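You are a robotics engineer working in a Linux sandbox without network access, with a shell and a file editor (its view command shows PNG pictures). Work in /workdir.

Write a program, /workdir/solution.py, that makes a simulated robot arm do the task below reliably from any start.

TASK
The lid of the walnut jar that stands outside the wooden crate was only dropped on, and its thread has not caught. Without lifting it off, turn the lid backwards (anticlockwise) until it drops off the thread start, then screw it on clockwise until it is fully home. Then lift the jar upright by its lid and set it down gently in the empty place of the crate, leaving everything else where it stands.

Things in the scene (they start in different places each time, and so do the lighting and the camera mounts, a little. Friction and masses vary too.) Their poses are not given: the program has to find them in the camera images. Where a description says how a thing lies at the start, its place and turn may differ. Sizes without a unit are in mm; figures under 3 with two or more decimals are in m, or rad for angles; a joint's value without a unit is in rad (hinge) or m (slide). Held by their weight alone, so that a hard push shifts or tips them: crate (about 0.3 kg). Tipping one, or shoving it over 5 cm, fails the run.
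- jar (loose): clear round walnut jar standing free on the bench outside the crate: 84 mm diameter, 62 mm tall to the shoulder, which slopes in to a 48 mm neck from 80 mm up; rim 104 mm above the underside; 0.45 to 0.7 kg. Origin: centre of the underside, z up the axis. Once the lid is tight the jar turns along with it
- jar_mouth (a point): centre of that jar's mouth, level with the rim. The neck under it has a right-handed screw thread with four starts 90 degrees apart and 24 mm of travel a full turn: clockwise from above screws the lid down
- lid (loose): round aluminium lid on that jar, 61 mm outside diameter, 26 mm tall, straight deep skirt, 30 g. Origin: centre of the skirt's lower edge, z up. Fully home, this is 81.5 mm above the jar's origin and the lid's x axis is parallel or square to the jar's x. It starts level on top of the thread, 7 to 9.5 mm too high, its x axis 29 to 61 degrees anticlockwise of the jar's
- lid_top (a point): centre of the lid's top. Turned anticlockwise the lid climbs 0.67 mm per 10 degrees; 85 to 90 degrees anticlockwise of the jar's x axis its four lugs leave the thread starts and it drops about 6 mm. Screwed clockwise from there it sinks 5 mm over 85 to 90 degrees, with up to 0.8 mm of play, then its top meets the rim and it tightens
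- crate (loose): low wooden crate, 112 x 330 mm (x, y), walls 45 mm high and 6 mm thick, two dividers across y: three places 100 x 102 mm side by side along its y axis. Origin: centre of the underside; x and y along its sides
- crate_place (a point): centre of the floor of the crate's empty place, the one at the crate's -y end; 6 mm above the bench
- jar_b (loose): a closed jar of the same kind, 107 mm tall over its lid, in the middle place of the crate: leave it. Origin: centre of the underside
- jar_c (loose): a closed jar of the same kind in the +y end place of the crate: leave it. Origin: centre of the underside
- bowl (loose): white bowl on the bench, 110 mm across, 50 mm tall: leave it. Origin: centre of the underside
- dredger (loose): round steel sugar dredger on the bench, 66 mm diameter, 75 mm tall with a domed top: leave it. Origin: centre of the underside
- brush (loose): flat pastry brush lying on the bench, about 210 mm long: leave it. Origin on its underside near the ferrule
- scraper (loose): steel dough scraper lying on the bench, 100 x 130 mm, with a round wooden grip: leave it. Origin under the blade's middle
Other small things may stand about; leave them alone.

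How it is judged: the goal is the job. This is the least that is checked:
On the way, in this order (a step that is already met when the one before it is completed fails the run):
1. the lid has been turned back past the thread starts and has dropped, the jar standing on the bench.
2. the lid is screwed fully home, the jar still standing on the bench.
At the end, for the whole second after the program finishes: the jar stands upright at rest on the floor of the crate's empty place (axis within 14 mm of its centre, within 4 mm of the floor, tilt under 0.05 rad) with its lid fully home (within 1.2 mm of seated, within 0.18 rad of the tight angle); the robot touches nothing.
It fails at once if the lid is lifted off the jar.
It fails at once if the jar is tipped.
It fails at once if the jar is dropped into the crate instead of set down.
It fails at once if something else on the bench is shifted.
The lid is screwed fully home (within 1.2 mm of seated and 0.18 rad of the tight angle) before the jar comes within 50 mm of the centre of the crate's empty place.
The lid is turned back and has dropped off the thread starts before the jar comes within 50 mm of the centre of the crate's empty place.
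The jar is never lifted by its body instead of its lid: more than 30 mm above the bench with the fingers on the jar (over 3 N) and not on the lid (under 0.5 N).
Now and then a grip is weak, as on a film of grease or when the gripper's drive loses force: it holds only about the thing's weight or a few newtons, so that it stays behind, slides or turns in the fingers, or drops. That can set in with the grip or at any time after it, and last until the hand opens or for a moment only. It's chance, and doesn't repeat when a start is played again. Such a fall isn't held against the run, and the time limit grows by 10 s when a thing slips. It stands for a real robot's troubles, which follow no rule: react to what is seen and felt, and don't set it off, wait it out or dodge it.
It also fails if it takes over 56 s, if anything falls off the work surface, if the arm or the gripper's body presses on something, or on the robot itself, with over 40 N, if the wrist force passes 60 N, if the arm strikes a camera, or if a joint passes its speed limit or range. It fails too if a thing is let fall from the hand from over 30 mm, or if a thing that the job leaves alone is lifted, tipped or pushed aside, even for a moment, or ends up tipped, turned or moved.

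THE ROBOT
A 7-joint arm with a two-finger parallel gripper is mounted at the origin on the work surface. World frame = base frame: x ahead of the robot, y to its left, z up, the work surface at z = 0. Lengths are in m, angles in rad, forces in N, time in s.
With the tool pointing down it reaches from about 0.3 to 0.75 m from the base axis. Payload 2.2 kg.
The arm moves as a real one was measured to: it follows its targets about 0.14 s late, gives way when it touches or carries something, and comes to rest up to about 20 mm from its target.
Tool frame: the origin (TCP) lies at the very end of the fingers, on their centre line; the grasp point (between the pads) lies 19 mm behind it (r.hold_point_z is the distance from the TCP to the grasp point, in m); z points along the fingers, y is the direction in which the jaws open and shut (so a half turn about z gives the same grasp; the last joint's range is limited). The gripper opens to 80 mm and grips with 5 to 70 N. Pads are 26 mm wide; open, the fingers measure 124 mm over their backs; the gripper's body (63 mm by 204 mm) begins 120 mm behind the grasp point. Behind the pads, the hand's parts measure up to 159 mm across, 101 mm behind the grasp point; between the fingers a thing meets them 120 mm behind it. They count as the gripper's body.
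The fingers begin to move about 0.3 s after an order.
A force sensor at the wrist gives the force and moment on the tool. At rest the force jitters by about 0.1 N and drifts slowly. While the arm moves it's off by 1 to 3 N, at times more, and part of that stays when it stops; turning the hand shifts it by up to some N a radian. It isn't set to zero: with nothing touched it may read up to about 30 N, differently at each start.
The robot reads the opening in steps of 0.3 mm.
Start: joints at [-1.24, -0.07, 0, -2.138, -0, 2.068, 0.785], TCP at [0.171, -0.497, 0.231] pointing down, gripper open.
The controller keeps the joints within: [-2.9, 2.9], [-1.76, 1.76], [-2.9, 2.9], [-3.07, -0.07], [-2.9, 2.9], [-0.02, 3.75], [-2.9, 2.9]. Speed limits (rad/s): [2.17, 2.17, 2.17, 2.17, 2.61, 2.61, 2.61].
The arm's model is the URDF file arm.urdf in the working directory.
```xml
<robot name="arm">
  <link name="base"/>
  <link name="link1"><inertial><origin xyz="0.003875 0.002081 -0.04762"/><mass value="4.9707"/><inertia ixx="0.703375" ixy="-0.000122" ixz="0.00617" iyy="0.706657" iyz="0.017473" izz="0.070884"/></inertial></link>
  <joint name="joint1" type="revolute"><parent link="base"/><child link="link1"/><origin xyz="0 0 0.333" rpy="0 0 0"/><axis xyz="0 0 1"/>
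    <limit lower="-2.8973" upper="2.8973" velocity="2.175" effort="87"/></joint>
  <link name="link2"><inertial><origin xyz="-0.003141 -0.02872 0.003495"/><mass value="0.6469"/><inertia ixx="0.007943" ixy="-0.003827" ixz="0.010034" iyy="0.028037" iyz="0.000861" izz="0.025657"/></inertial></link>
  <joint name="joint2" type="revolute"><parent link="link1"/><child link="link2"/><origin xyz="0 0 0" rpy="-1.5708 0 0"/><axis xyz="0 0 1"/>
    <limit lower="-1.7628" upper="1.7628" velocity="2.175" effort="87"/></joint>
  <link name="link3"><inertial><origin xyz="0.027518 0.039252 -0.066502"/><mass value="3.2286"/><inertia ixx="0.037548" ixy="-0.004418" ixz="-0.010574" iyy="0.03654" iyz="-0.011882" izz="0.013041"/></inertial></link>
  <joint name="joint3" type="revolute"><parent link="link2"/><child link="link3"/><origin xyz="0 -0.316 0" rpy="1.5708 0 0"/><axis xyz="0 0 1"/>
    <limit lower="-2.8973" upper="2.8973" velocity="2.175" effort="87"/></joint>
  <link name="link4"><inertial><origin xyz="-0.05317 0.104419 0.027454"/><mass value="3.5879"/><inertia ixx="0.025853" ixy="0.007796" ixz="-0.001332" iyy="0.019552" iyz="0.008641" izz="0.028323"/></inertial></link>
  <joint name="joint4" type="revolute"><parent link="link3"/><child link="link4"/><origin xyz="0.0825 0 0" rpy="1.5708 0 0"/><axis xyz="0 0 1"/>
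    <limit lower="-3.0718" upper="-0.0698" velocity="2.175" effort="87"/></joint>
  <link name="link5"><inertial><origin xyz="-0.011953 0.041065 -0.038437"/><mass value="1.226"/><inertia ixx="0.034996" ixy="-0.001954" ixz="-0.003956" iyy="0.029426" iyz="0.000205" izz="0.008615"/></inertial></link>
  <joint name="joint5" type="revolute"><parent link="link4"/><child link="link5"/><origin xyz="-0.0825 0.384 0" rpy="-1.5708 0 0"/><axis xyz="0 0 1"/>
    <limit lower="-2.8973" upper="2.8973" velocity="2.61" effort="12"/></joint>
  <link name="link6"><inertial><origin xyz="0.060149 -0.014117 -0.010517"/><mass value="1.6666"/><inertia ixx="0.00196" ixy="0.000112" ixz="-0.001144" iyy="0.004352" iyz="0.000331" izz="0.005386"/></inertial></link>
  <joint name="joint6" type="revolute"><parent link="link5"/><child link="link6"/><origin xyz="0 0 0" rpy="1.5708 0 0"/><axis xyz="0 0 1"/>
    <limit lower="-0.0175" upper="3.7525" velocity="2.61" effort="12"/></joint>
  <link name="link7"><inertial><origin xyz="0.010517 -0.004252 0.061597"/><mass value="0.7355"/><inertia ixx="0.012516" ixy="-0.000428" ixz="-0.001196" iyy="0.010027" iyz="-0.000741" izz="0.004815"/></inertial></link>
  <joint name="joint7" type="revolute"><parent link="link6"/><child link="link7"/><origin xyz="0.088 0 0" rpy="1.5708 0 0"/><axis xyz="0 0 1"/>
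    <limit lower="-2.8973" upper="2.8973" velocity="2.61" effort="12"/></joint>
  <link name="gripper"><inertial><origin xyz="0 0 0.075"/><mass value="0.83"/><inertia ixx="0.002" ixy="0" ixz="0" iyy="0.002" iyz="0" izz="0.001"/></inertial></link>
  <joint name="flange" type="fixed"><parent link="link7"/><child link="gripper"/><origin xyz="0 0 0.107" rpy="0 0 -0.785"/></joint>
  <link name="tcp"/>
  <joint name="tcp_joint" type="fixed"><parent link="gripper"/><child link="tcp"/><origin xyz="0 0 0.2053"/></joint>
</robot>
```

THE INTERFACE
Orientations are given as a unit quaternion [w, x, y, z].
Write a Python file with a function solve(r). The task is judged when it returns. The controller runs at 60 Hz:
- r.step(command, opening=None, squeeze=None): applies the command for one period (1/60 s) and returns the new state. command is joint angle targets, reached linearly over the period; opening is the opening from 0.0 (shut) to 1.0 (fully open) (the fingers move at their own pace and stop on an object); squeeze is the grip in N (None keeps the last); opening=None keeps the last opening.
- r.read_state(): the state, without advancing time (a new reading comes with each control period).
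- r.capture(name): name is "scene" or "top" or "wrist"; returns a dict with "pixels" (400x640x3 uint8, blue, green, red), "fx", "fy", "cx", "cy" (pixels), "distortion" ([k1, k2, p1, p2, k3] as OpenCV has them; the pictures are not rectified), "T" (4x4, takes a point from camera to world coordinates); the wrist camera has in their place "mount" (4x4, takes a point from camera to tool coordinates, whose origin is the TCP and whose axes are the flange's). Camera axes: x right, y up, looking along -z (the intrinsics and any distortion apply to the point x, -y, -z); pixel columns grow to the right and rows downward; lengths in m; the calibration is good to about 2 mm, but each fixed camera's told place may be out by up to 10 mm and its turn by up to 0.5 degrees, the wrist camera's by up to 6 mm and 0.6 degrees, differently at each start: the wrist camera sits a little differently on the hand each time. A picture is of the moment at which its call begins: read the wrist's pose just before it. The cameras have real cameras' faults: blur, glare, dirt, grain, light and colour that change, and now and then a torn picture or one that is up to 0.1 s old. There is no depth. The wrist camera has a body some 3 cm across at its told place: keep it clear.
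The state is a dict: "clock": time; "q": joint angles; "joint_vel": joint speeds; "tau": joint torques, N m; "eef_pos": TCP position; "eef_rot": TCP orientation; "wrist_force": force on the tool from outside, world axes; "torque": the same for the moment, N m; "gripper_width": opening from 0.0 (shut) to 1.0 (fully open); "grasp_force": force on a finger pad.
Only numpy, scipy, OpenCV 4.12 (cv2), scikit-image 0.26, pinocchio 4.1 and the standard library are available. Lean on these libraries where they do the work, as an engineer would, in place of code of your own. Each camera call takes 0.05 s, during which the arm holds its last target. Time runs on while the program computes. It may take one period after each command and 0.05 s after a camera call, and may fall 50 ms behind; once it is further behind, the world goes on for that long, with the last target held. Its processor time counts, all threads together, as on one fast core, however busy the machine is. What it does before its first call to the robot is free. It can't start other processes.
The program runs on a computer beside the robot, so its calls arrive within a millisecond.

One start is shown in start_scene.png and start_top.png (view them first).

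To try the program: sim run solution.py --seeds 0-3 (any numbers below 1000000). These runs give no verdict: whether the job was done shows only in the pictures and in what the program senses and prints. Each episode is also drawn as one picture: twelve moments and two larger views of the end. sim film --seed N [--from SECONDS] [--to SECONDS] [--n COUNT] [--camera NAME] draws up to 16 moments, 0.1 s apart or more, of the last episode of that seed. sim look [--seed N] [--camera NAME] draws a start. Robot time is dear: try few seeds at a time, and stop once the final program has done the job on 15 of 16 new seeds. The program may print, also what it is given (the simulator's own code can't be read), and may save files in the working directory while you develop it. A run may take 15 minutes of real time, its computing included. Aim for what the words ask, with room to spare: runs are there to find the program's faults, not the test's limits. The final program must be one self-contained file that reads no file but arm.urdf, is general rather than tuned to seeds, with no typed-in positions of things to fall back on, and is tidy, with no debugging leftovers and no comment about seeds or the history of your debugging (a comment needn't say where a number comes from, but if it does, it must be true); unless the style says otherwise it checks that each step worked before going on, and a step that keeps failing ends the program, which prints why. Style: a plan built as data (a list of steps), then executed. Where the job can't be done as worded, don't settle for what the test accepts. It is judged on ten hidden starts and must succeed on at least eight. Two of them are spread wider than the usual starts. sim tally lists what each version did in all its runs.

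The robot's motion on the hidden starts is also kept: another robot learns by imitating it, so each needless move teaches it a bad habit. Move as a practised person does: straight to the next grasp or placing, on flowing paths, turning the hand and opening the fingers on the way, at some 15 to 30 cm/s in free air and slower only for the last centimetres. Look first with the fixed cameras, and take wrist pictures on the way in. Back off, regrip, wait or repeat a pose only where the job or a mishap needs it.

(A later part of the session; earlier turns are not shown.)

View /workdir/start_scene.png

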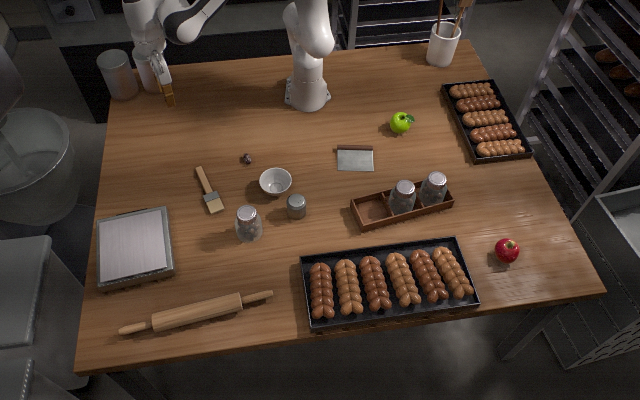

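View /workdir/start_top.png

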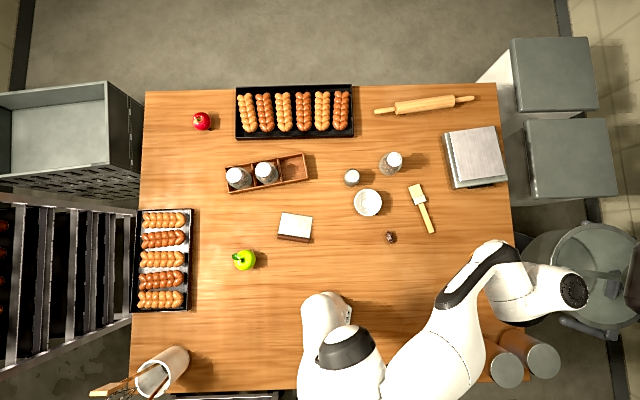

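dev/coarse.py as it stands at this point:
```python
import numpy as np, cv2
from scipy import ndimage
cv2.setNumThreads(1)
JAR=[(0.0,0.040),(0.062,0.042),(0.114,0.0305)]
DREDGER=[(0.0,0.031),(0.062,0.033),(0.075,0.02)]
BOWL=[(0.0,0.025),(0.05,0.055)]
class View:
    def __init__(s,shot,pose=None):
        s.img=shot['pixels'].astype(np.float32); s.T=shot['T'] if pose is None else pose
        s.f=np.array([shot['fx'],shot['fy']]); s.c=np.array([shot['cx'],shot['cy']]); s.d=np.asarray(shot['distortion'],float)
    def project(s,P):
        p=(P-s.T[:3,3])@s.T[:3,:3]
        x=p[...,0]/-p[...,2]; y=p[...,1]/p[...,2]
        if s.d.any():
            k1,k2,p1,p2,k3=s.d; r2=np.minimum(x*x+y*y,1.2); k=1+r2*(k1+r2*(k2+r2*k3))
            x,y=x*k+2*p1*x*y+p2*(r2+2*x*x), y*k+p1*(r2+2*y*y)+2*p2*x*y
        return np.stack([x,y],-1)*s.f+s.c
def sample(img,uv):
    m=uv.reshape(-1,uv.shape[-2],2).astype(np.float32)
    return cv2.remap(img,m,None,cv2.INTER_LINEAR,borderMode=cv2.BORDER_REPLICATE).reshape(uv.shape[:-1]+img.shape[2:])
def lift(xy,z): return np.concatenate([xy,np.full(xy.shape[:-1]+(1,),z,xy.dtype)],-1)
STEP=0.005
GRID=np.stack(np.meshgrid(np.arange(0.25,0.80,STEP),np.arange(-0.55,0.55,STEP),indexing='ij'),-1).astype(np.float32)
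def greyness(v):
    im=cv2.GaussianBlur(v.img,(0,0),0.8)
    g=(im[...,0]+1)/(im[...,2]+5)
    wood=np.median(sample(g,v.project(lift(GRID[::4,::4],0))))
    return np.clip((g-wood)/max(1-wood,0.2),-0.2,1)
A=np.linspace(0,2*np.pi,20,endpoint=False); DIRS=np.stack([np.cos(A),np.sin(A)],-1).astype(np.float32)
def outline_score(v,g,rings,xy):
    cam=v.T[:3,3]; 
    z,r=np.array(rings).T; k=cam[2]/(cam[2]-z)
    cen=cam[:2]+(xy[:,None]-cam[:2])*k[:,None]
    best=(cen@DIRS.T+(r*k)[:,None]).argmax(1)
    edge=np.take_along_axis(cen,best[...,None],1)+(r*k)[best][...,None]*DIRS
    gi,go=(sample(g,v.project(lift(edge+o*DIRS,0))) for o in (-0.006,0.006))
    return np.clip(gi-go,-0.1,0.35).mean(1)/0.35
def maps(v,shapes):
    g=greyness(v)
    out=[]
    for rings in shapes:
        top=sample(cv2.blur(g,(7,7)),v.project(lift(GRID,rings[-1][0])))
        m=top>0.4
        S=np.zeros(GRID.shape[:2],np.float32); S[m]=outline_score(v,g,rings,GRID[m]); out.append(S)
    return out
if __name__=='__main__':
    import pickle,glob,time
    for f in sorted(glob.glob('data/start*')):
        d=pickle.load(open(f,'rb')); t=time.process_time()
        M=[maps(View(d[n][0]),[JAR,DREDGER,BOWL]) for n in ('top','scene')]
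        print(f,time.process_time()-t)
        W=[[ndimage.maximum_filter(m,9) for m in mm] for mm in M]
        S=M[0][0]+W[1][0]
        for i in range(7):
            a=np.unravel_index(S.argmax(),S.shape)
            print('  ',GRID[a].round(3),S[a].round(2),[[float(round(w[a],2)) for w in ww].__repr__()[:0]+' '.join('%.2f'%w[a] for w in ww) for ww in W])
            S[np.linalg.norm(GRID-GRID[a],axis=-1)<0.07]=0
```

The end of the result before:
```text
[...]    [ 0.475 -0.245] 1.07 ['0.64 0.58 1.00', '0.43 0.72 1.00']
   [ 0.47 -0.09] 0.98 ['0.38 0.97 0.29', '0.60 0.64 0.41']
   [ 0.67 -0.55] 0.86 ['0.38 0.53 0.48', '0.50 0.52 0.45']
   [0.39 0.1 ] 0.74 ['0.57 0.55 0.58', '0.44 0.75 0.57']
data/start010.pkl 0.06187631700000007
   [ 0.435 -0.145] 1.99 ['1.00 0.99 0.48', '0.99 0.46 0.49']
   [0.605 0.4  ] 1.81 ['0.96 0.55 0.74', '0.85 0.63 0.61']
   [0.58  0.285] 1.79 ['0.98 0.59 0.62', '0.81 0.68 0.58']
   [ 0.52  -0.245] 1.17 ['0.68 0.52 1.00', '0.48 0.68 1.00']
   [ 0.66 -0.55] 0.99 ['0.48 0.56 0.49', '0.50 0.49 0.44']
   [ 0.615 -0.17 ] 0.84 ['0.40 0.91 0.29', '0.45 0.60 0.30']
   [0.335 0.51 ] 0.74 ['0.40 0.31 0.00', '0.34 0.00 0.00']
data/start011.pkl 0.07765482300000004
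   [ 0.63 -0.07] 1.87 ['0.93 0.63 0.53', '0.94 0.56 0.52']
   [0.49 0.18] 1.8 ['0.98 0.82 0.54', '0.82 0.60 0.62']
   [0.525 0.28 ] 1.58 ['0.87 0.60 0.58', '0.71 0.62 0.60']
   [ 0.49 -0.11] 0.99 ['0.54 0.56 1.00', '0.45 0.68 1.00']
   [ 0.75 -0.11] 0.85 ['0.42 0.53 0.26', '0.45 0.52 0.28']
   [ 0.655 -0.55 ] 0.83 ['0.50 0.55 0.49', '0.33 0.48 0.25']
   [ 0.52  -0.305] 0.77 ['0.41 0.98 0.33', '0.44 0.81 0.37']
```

```bash
cd /workdir; cat > dev/mk.py <<'E'
import sys
src=open('dev/coarse.py').read().split("if __name__")[0]+open('dev/armlib.py').read()+open(sys.argv[1]).read()
open('dev/_run.py','w').write(src)
E
cat > dev/armlib.py <<'E'
import pinocchio as pin, pickle, os, time
MODEL=pin.buildModelFromUrdf('arm.urdf'); DATA=MODEL.createData(); TCP=MODEL.getFrameId('tcp')
def fk(q):
    pin.framesForwardKinematics(MODEL,DATA,q); return DATA.oMf[TCP].homogeneous.copy()
def down(y):
    c,s=np.cos(y),np.sin(y); return np.array([[c,s,0],[s,-c,0],[0,0,-1.]])
def jac(q): return pin.computeFrameJacobian(MODEL,DATA,q,TCP,pin.LOCAL_WORLD_ALIGNED)
FREE=[0,1,3,4,5,6]
def ik(p,q):
    q=q.copy();q[2]=0; R=down(p[3])
    for _ in range(20):
        T=fk(q); e=np.r_[p[:3]-T[:3,3],pin.log3(R@T[:3,:3].T)]
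        if np.abs(e).max()<1e-6: break
        q[FREE]+=np.clip(np.linalg.solve(jac(q)[:,FREE],e),-.3,.3)
    return q
def pose(q):
    T=fk(q); return np.r_[T[:3,3],np.arctan2(T[1,0],T[0,0])]
def findjars(r):
    M=[maps(View(r.capture(n)),[JAR])[0] for n in ('top','scene')]
    S=M[0]+ndimage.maximum_filter(M[1],9); o=[]
    for i in range(3):
        a=np.unravel_index(S.argmax(),S.shape); o.append(GRID[a].astype(float)); S[np.linalg.norm(GRID-GRID[a],axis=-1)<0.07]=0
    return sorted(o,key=lambda p:p[1])
E
cat > dev/ex1.py <<'E'
def solve(r):
    log=[];pics=[]
    j,b,c=findjars(r)
    s=r.read_state(); qd=s['q'].copy(); p=pose(qd); I=np.zeros(7)
    def step(q,**k):
        nonlocal s
        s=r.step(q,**k); log.append(dict(s,cmd=q.copy(),qd=qd.copy()))
    def go(g,T,hold=0.7,integ=True):
        nonlocal qd,p,I
        p0=p.copy(); g=np.array(g)
        for u in np.linspace(0,1,int(T*60)+1)[1:]:
            p=p0+(g-p0)*u**3*(10-15*u+6*u*u); qd=ik(p,qd); step(qd+I)
        for i in range(int(hold*60)):
            if integ and i>20: I+=3/60*(qd-s['q'])
            step(qd+I)
        st=r.read_state(); pics.append((st,r.capture('wrist')))
        print(((pose(st['q'])-g)*1000).round(1), I.round(4))
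    go([*j,0.24,0.0],2.0,integ=False)
    go([*j,0.24,0.0],0.1,1.2)
    go([*j,0.18,0.3],1.0,1.0)
    go([*j,0.135,0.3],0.7,1.0)
    go([*j,0.135,1.5],1.2,1.0)
    go([*j,0.135,-0.8],1.8,1.0)
    e=b+(b-c)
    go([*(e+[0,-0.16]),0.16,0],1.8,integ=False)
    go([*(e+[0,-0.08]),0.16,0],0.8,integ=False)
    go([*e,0.16,0],0.8,integ=False)
    pickle.dump(dict(log=log,pics=pics,j=j,b=b,c=c),open('data/ex1_%d_%d.pkl'%(j[0]*1000,-j[1]*1000),'wb'))
E
python3 dev/mk.py dev/ex1.py; time sim run dev/_run.py --seeds 0-3; ls data
```

```text
seed 0: ran (20.05 s)
  peaks (forces smoothed over 0.04 s; joint_speed as a share of its limit): {'wrist_N': 1.4, 'joint_speed': 0.9}
  printed:
    [ -2.4   1.5  -4.6 -11.8] [0. 0. 0. 0. 0. 0. 0.]
    [0.2 0.2 0.1 0.3] [ 0.0189  0.0144 -0.019   0.0282 -0.     -0.0243 -0.0129]
    [ 3.1 -0.7 -4.1  0.3] [ 0.0167 -0.0301 -0.0173 -0.0269 -0.      0.0157 -0.013 ]
    [-3.   0.9  0.1  0.3] [ 0.0144  0.0123 -0.0155  0.0143 -0.0001  0.007  -0.0129]
    [ 1.  -0.9 -0.5 -0.3] [ 0.0122  0.0096 -0.0111  0.017  -0.0001 -0.0045 -0.0121]
    [ 1.  -0.8 -0.5  0.9] [ 0.0096  0.0069 -0.0066  0.0184 -0.0001 -0.0159  0.0212]
    [ 10.1   2.9  -4.3 -31.2] [ 0.0096  0.0069 -0.0066  0.0184 -0.0001 -0.0159  0.0212]
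    [-0.8  1.3  0.4 -0.5] [ 0.0096  0.0069 -0.0066  0.0184 -0.0001 -0.0159  0.0212]
    [-0.5  1.1 -0.6 -0.5] [ 0.0096  0.0069 -0.0066  0.0184 -0.0001 -0.0159  0.0212]
seed 1: ran (20.05 s)
  peaks (forces smoothed over 0.04 s; joint_speed as a share of its limit): {'wrist_N': 1.42, 'joint_speed': 0.9}
  printed:
    [ -0.6   2.6  -4.6 -11.6] [0. 0. 0. 0. 0. 0. 0.]
    [ 0.4  0.1 -0.4  0.5] [ 0.0167  0.017  -0.0192  0.0363 -0.     -0.026  -0.0135]
    [ 3.  -1.  -3.   0.4] [ 0.0149 -0.0345 -0.0174 -0.0395 -0.      0.0179 -0.013 ]
    [-3.8  1.3  0.3  0.3] [ 0.013   0.0106 -0.0154  0.0172 -0.      0.0049 -0.0125]
    [ 1.  -1.  -0.1 -0.1] [ 0.011   0.0129 -0.0116  0.0255 -0.0001 -0.0104 -0.0123]
    [ 0.2 -0.6 -0.2  1.1] [ 0.0085  0.0124 -0.0077  0.0293 -0.0001 -0.0229  0.0203]
    [  8.    2.4  -2.5 -31.6] [ 0.0085  0.0124 -0.0077  0.0293 -0.0001 -0.0229  0.0203]
    [-2.8 -0.2  1.7 -3.1] [ 0.0085  0.0124 -0.0077  0.0293 -0.0001 -0.0229  0.0203]
    [ 0.6  1.   0.1 -1.8] [ 0.0085  0.0124 -0.0077  0.0293 -0.0001 -0.0229  0.0203]
seed 2: ran (20.05 s)
  peaks (forces smoothed over 0.04 s; joint_speed as a share of its limit): {'wrist_N': 1.32, 'joint_speed': 0.9}
  printed:
    [ -0.5   2.8  -4.6 -11.4] [0. 0. 0. 0. 0. 0. 0.]
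    [ 0.4 -0.1 -0.4  0.4] [ 0.017   0.0159 -0.019   0.034  -0.     -0.0258 -0.0136]
    [ 3.  -1.2 -3.3  0.4] [ 0.0155 -0.0335 -0.0178 -0.0367 -0.      0.0174 -0.0133]
    [-3.6  1.5  0.4  0.2] [ 0.014   0.0105 -0.0162  0.0163 -0.0001  0.0051 -0.0129]
    [ 1.  -0.8 -0.1  0.2] [ 0.0121  0.0117 -0.0125  0.0231 -0.0001 -0.0094 -0.0123]
    [ 0.2 -0.4 -0.2  1.2] [ 0.0092  0.012  -0.0088  0.0277 -0.0001 -0.0222  0.0199]
    [  9.3   0.8  -3.3 -31.7] [ 0.0092  0.012  -0.0088  0.0277 -0.0001 -0.0222  0.0199]
    [ 3.7  1.1 -3.3 -3.1] [ 0.0092  0.012  -0.0088  0.0277 -0.0001 -0.0222  0.0199]
    [-1.2  0.3  0.6 -1.8] [ 0.0092  0.012  -0.0088  0.0277 -0.0001 -0.0222  0.0199]
seed 3: ran (20.05 s)
  peaks (forces smoothed over 0.04 s; joint_speed as a share of its limit): {'wrist_N': 1.29, 'joint_speed': 0.9}
  printed:
    [ -0.3   2.8  -4.5 -11.4] [0. 0. 0. 0. 0. 0. 0.]
    [ 0.3 -0.4 -0.4  0.2] [ 0.0162  0.016  -0.0185  0.0342 -0.     -0.026  -0.0139]
    [ 2.9 -1.4 -3.3  0.4] [ 0.0157 -0.0335 -0.0182 -0.0368 -0.      0.0173 -0.0134]
    [-3.5  1.7  0.3  0.1] [ 0.0153  0.0105 -0.0174  0.0163 -0.0001  0.005  -0.0128]
    [ 1.  -0.8 -0.1  0.1] [ 0.0135  0.0118 -0.0147  0.0233 -0.0001 -0.0095 -0.0128]
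    [ 0.2 -0.4 -0.2  1.2] [ 0.0112  0.0121 -0.0118  0.0279 -0.0001 -0.0223  0.0195]
    [  7.8   0.3  -1.8 -32.1] [ 0.0112  0.0121 -0.0118  0.0279 -0.0001 -0.0223  0.0195]
    [ 5.2  0.3 -1.7 -4.5] [ 0.0112  0.0121 -0.0118  0.0279 -0.0001 -0.0223  0.0195]
    [-2.5 -0.8  2.1 -2.9] [ 0.0112  0.0121 -0.0118  0.0279 -0.0001 -0.0223  0.0195]
seed 0 drawn, picture: /workdir/pics/film_16_0.png
seed 1 drawn, picture: /workdir/pics/film_16_1.png
seed 2 drawn, picture: /workdir/pics/film_16_2.png
seed 3 drawn, picture: /workdir/pics/film_16_3.png
4 run
ex1_495_129.pkl
ex1_574_300.pkl
ex1_595_254.pkl
ex1_639_219.pkl
start000.pkl
start001.pkl
start002.pkl
start003.pkl
start004.pkl
start005.pkl
start006.pkl
start007.pkl
start008.pkl
start009.pkl
start010.pkl
start011.pkl

real	0m31.061s
user	0m0.030s
sys	0m0.005s
```

```bash
cd /workdir; python3 -c "import matplotlib" ; cat > dev/plot.py <<'E'
import numpy as np, cv2
def plot(rows,t,fn,W=1700,H=150):
    out=[]
    cols=[(200,0,0),(0,140,0),(0,0,220),(150,0,150),(0,150,150),(0,0,0),(120,120,120)]
    for name,Y in rows:
        Y=np.asarray(Y,float).reshape(len(t),-1); im=np.full((H,W,3),255,'uint8')
        lo,hi=np.nanmin(Y),np.nanmax(Y); hi=hi+1e-9
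        X=(t-t[0])/(t[-1]-t[0])*(W-80)+75
        for s in np.arange(np.ceil(t[0]),t[-1],1):
            x=int((s-t[0])/(t[-1]-t[0])*(W-80)+75); cv2.line(im,(x,0),(x,H),(225,225,225)); cv2.putText(im,'%d'%s,(x,H-2),0,.35,(0,0,0))
        for v in np.linspace(lo,hi,5):
            y=int(H-8-(v-lo)/(hi-lo)*(H-16)); cv2.line(im,(75,y),(W,y),(225,225,225)); cv2.putText(im,'%.4g'%v,(0,y+4),0,.4,(0,0,0))
        for k in range(Y.shape[1]):
            cv2.polylines(im,[(np.c_[X,H-8-(np.nan_to_num(Y[:,k],nan=lo)-lo)/(hi-lo)*(H-16)]*8).astype('i')],False,cols[k%7],1,cv2.LINE_AA,3)
        cv2.putText(im,name,(80,14),0,.5,(0,0,0)); im[-1]=0; out.append(im)
    cv2.imwrite(fn,np.vstack(out))
E
cat > dev/a1.py <<'E'
import pickle,glob,numpy as np,cv2
from plot import plot
d=pickle.load(open('data/ex1_574_300.pkl','rb'));L=d['log']
G=lambda k:np.array([l[k] for l in L])
t=G('clock')
plot([('cmd-q j%d, vel*.14'%(j+1),np.c_[(G('cmd')-G('q'))[:,j].clip(-.08,.08),(G('joint_vel')[:,j]*.14).clip(-.08,.08)]) for j in range(7)]+[('F',G('wrist_force')-G('wrist_force')[0]),('M',G('torque')-G('torque')[0])],t,'dev/p.png')
ims=[]
for f in sorted(glob.glob('data/ex1*')):
    d=pickle.load(open(f,'rb')); ims.append([d['pics'][i][1]['pixels'] for i in (1,3,7)])
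cv2.imwrite('dev/w.png',np.vstack([np.hstack(i) for i in ims]))
E
python3 dev/a1.py
```

View /workdir/dev/p.png

View /workdir/dev/w.png

```text
Traceback (most recent call last):
  File "<string>", line 1, in <module>
    import matplotlib
ModuleNotFoundError: No module named 'matplotlib'
```

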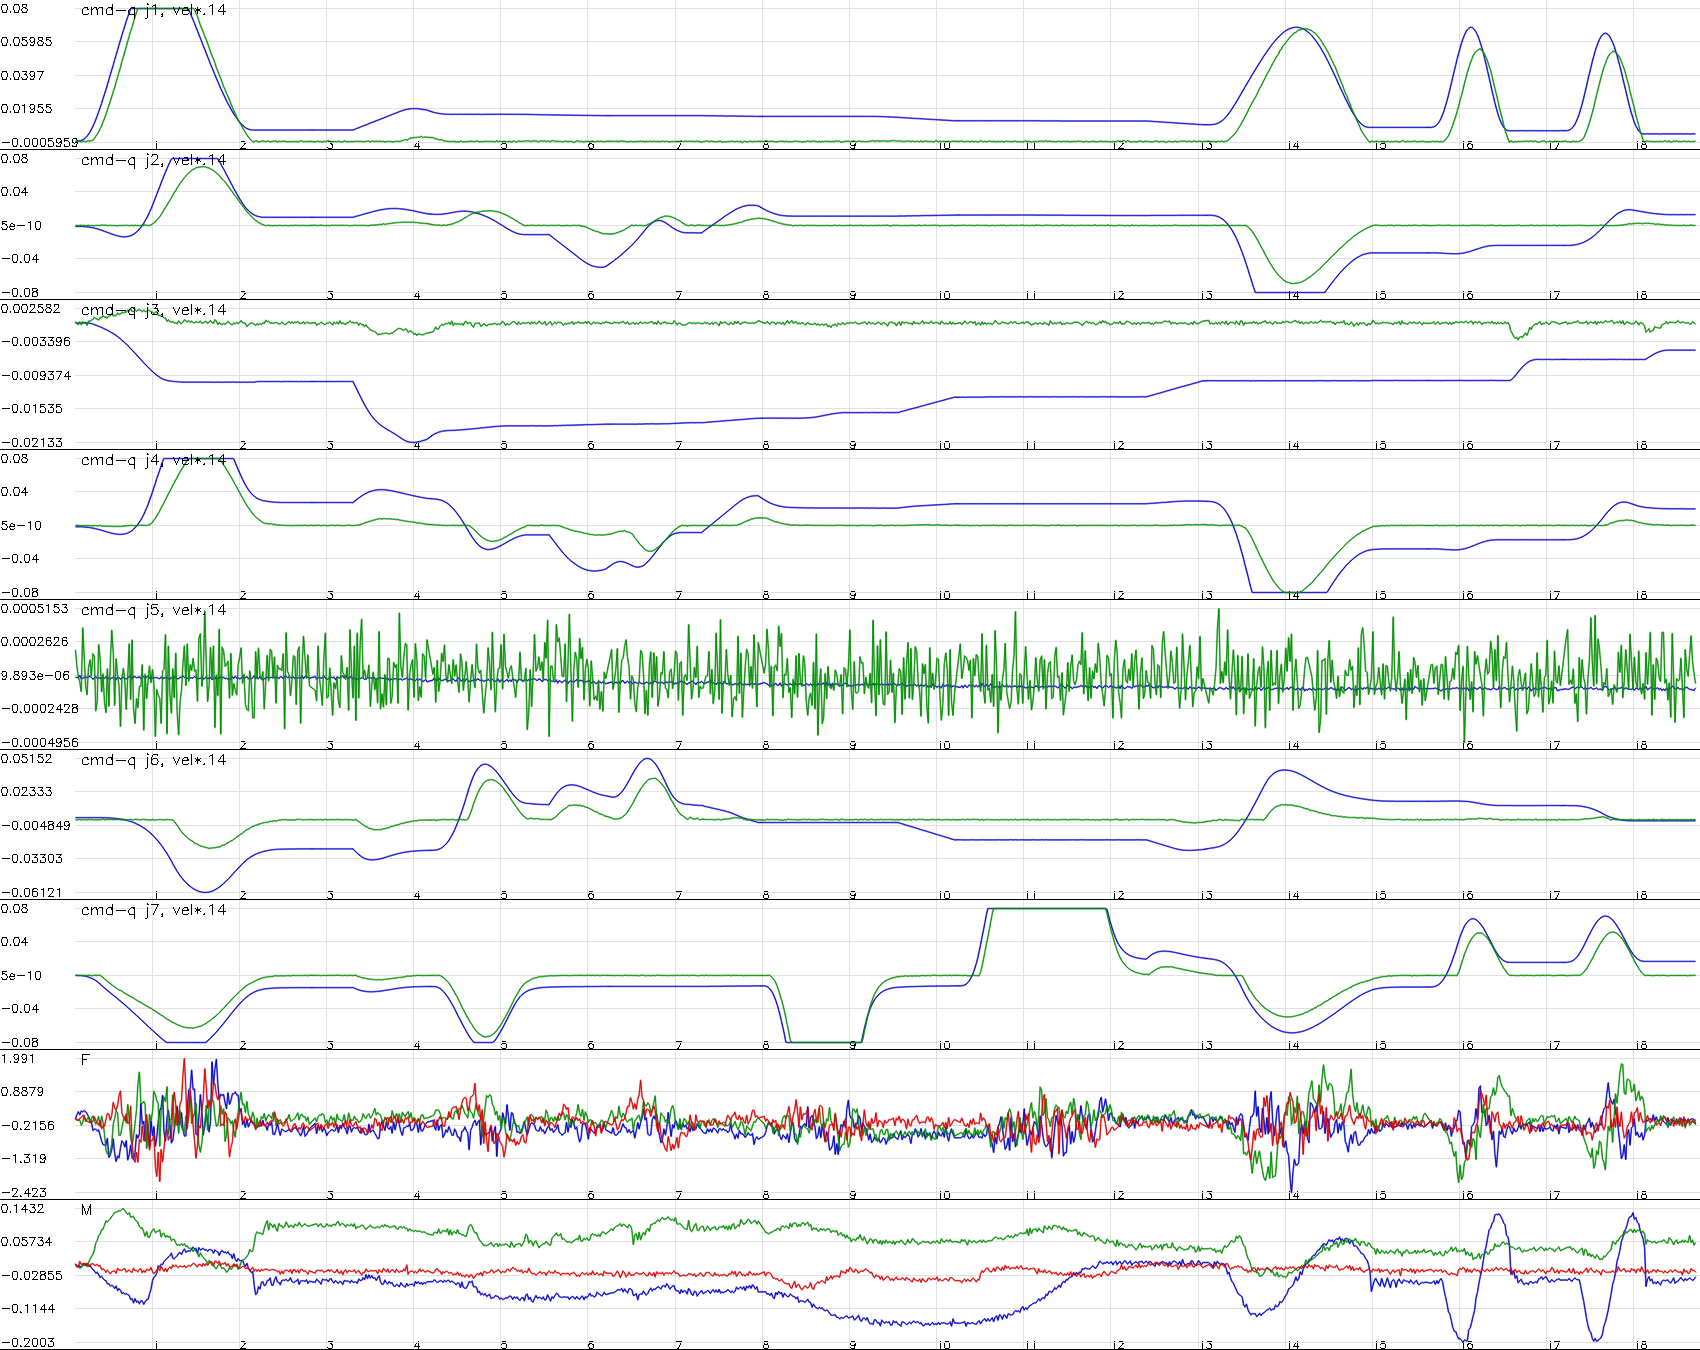

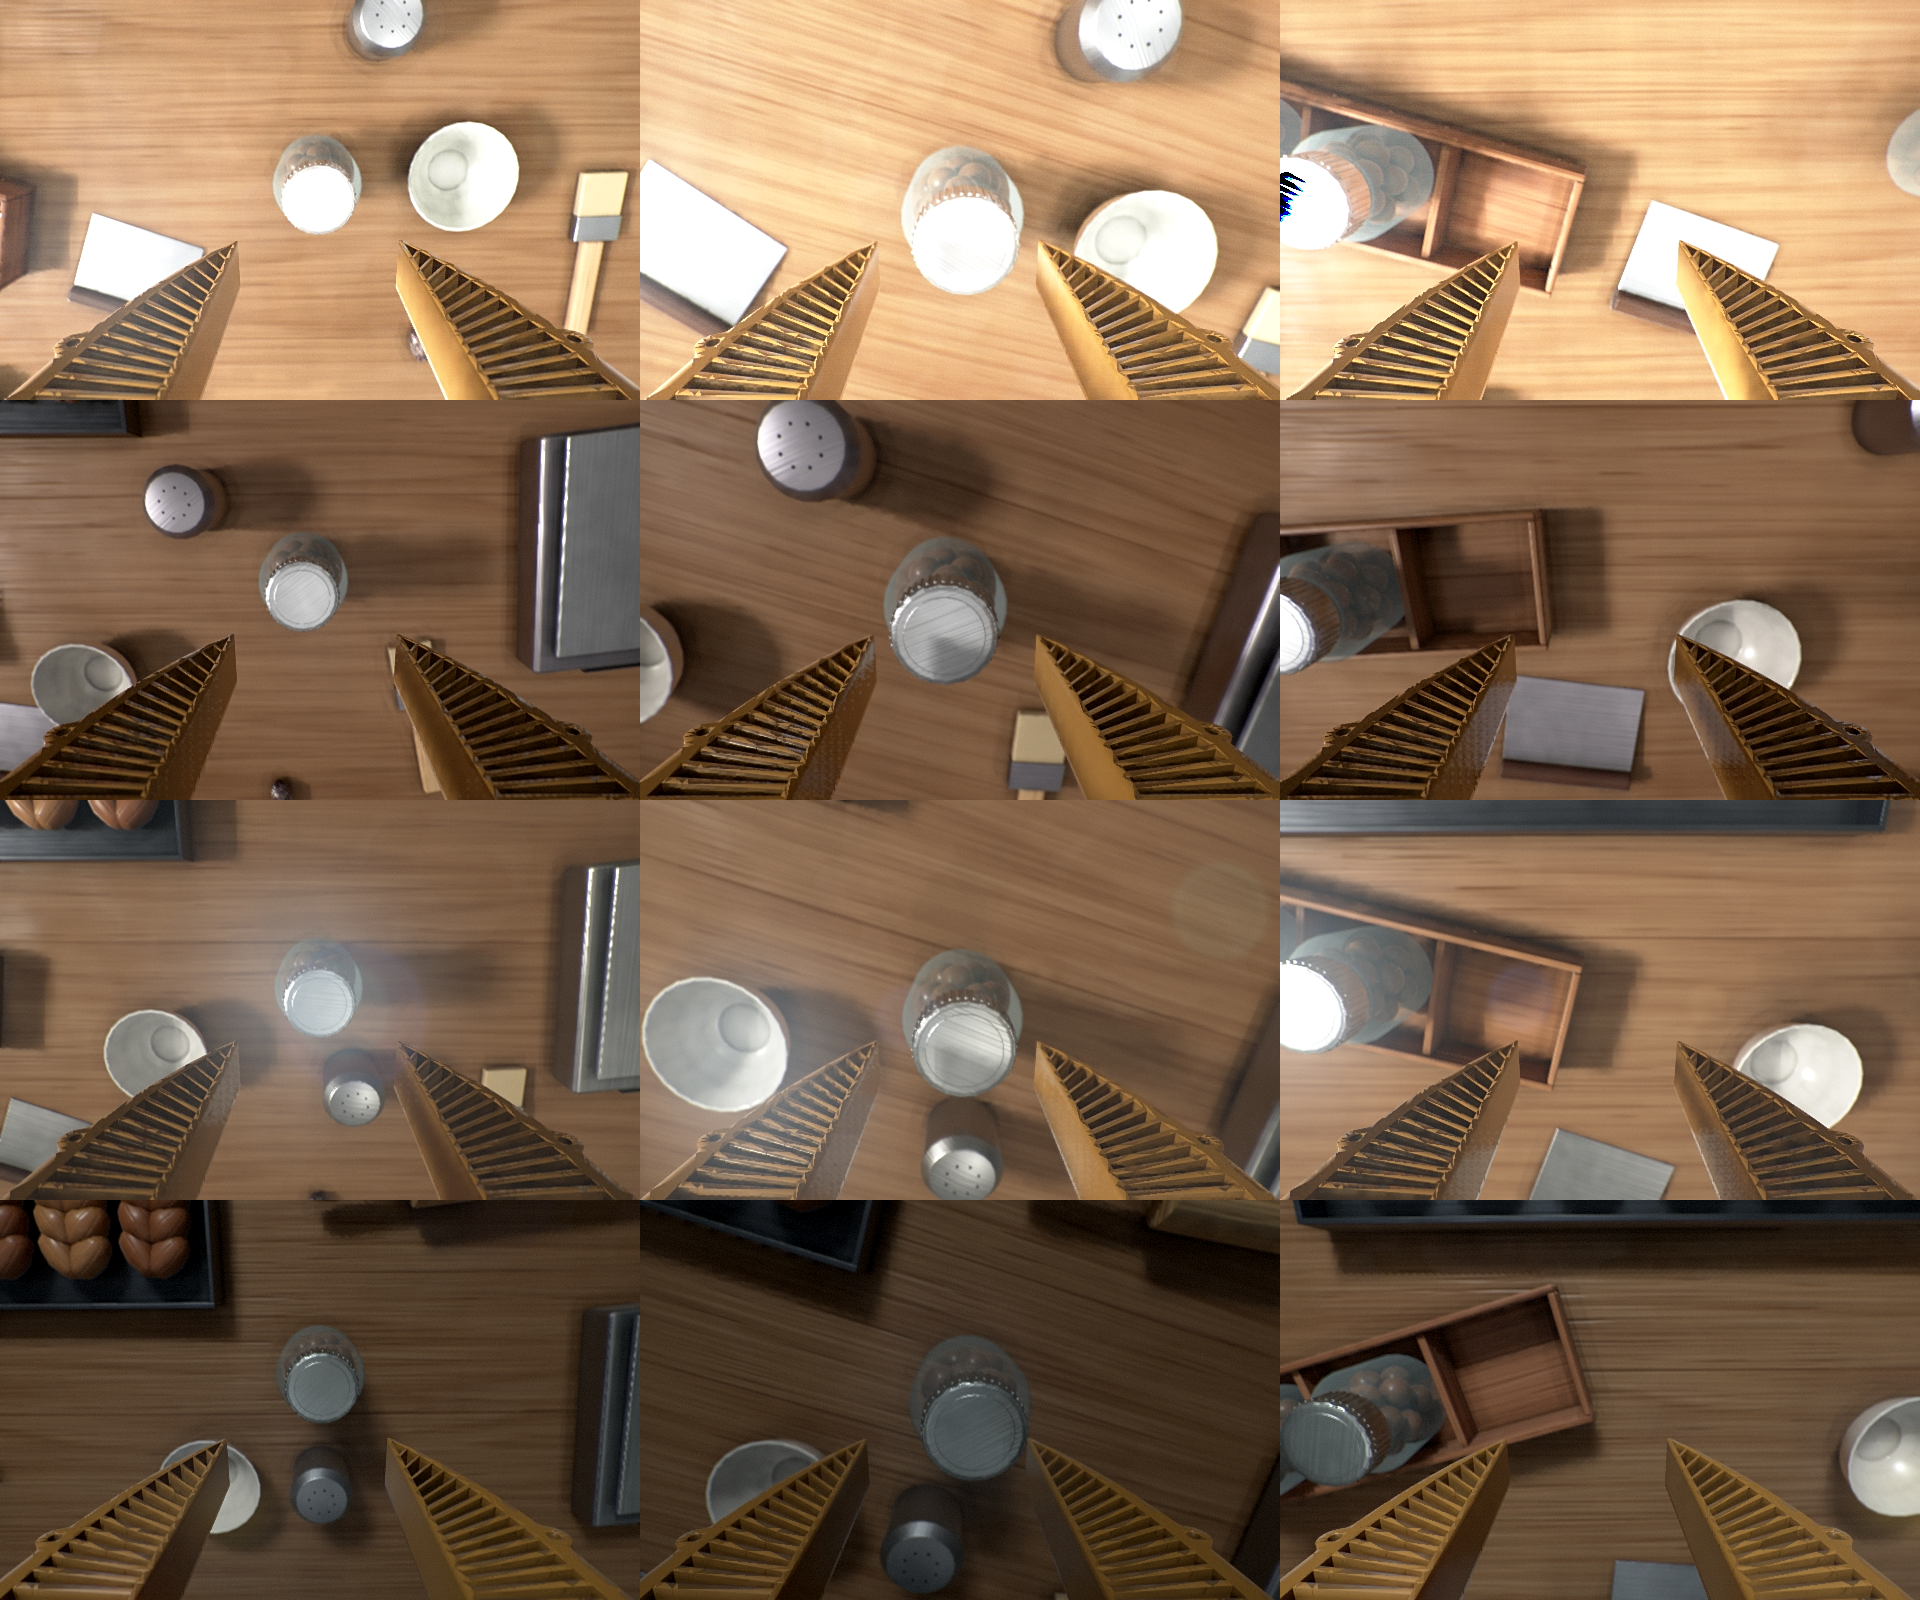

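```bash
cd /workdir; cat > dev/a2.py <<'E'
import pickle,glob,numpy as np,cv2
from scipy.signal import savgol_filter
exec(open('dev/armlib.py').read())
from plot import plot
np.set_printoptions(precision=3,suppress=True,linewidth=150)
for f in sorted(glob.glob('data/ex1*')):
    d=pickle.load(open(f,'rb'));L=d['log']
    G=lambda k:np.array([l[k] for l in L])
    t=G('clock');q=G('q');v=G('joint_vel');c=G('cmd');tau=G('tau')
    a=savgol_filter(v,9,2,deriv=1,delta=1/60,axis=0)
    g=np.array([pin.computeGeneralizedGravity(MODEL,DATA,x).copy() for x in q])
    dyn=np.array([pin.rnea(MODEL,DATA,*x).copy() for x in zip(q,v,a)])-g
    J=np.array([jac(x) for x in q])
    for lag in range(0,4):
        e=np.roll(c,lag,0)-q
        cols=[]
        for w in (e,-v):
            for j in range(7):
                z=np.zeros_like(q); z[:,j]=w[:,j]; cols.append(z)
            for sl in (slice(0,3),slice(3,6)):
                cols.append(np.einsum('nij,nik,nk->nj',J[:,sl],J[:,sl],w))
        A=np.stack(cols,-1)[5:].reshape(-1,len(cols)); y=(tau-g)[5:].ravel()
        x=np.linalg.lstsq(A,y,rcond=None)[0]
        print(lag,x[:9],x[9:],(A@x-y).reshape(-1,7).std(0))
    print()
plot([('tau-g, tau-g-dyn, sign v j%d'%(j+1),np.c_[(tau-g)[:,j],(tau-g-dyn)[:,j],np.tanh(v[:,j]/.02)*.3]) for j in range(7)],t,'dev/p.png')
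E
python3 dev/a2.py
```

View /workdir/dev/p.png

```text
0 [ 41.102  50.097  48.148  21.425 801.691  27.116  12.829 282.629   9.632] [  5.946   7.785  -1.412   5.684 -15.763   4.151   1.641  31.319   1.517] [0.119 0.127 0.135 0.286 0.166 0.277 0.094]
1 [ 43.637  51.442  48.484  20.861 832.6    27.848  13.843 301.997  10.9  ] [  5.601   7.695  -5.294   5.508 -14.156   3.996   1.576  29.106   1.523] [0.12  0.1   0.151 0.283 0.15  0.299 0.051]
2 [ 45.554  52.816  48.312  20.166 835.801  28.64   14.137 316.265  11.032] [  5.087   7.491  -9.505   5.284 -12.503   3.73    1.389  25.8     1.352] [0.197 0.117 0.194 0.286 0.136 0.319 0.062]
3 [ 46.74   54.147  47.696  19.49  813.366  29.416  13.901 324.39   10.136] [  4.425   7.153 -13.563   5.031 -10.941   3.344   1.133  21.539   1.072] [0.294 0.169 0.25  0.295 0.125 0.333 0.105]

0 [ 51.516  49.974  35.997  20.985 135.559  34.177  13.961 285.403   8.37 ] [  7.119   8.516  -9.268   5.596 -10.148   4.345   1.821  32.177   1.316] [0.144 0.143 0.127 0.261 0.173 0.227 0.095]
1 [ 56.476  50.905  34.094  20.706  38.284  35.753  16.098 307.716   8.373] [  6.894   8.016 -14.172   5.375  -8.899   4.065   1.892  30.403   1.172] [0.115 0.127 0.144 0.231 0.161 0.248 0.057]
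2 [ 60.617  51.954  32.209  20.08  -36.912  37.398  17.186 326.462   7.563] [  6.405   7.469 -19.444   5.076  -7.367   3.691   1.764  27.568   0.931] [0.173 0.146 0.19  0.215 0.148 0.265 0.071]
3 [ 63.584  53.04   30.554  19.288 -90.184  38.862  17.252 340.014   6.277] [  5.663   6.867 -24.531   4.73   -5.678   3.202   1.491  23.685   0.667] [0.268 0.192 0.249 0.217 0.134 0.278 0.111]

0 [ 52.424  51.78   35.145  19.216 328.123  35.163  13.576 297.567   8.826] [ 7.325  8.915 -3.362  5.175 -3.418  4.909  1.75  33.197  1.397] [0.156 0.146 0.111 0.243 0.201 0.237 0.094]
1 [ 58.023  52.198  33.061  18.373 215.028  37.     15.426 322.277   9.15 ] [ 7.104  8.299 -8.65   4.847 -2.508  4.742  1.791 31.643  1.287] [0.097 0.113 0.108 0.224 0.186 0.26  0.055]
2 [ 62.888  52.746  30.871  17.258 127.36   38.82   16.366 343.261   8.489] [  6.606   7.666 -14.439   4.461  -1.31    4.444   1.659  28.946   1.048] [0.142 0.124 0.157 0.217 0.17  0.28  0.068]
3 [ 66.535  53.415  28.848  16.075  65.903  40.379  16.446 358.576   7.163] [  5.833   7.023 -20.094   4.05    0.007   3.995   1.404  25.083   0.763] [0.247 0.173 0.227 0.225 0.154 0.295 0.109]

0 [ 57.128  49.796  31.043  19.907 435.662  34.827  14.115 292.71    8.097] [  7.901   8.557  -5.146   5.407 -14.287   4.326   1.831  32.877   1.293] [0.172 0.156 0.115 0.262 0.206 0.234 0.095]
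1 [ 63.658  51.134  28.754  19.116 318.184  36.661  15.948 319.01    8.254] [  7.715   8.145 -10.393   5.076 -12.935   4.074   1.861  31.51    1.172] [0.11  0.129 0.118 0.23  0.191 0.26  0.059]
2 [ 69.33   52.459  26.395  17.953 228.614  38.505  16.894 342.005   7.493] [  7.208   7.665 -16.2     4.665 -10.864   3.715   1.722  28.996   0.935] [0.148 0.143 0.168 0.216 0.175 0.282 0.073]
3 [ 73.569  53.695  24.24   16.642 165.455  40.108  17.018 359.503   6.135] [  6.377   7.115 -21.968   4.218  -8.351   3.231   1.463  25.277   0.663] [0.255 0.193 0.239 0.224 0.158 0.299 0.111]
```

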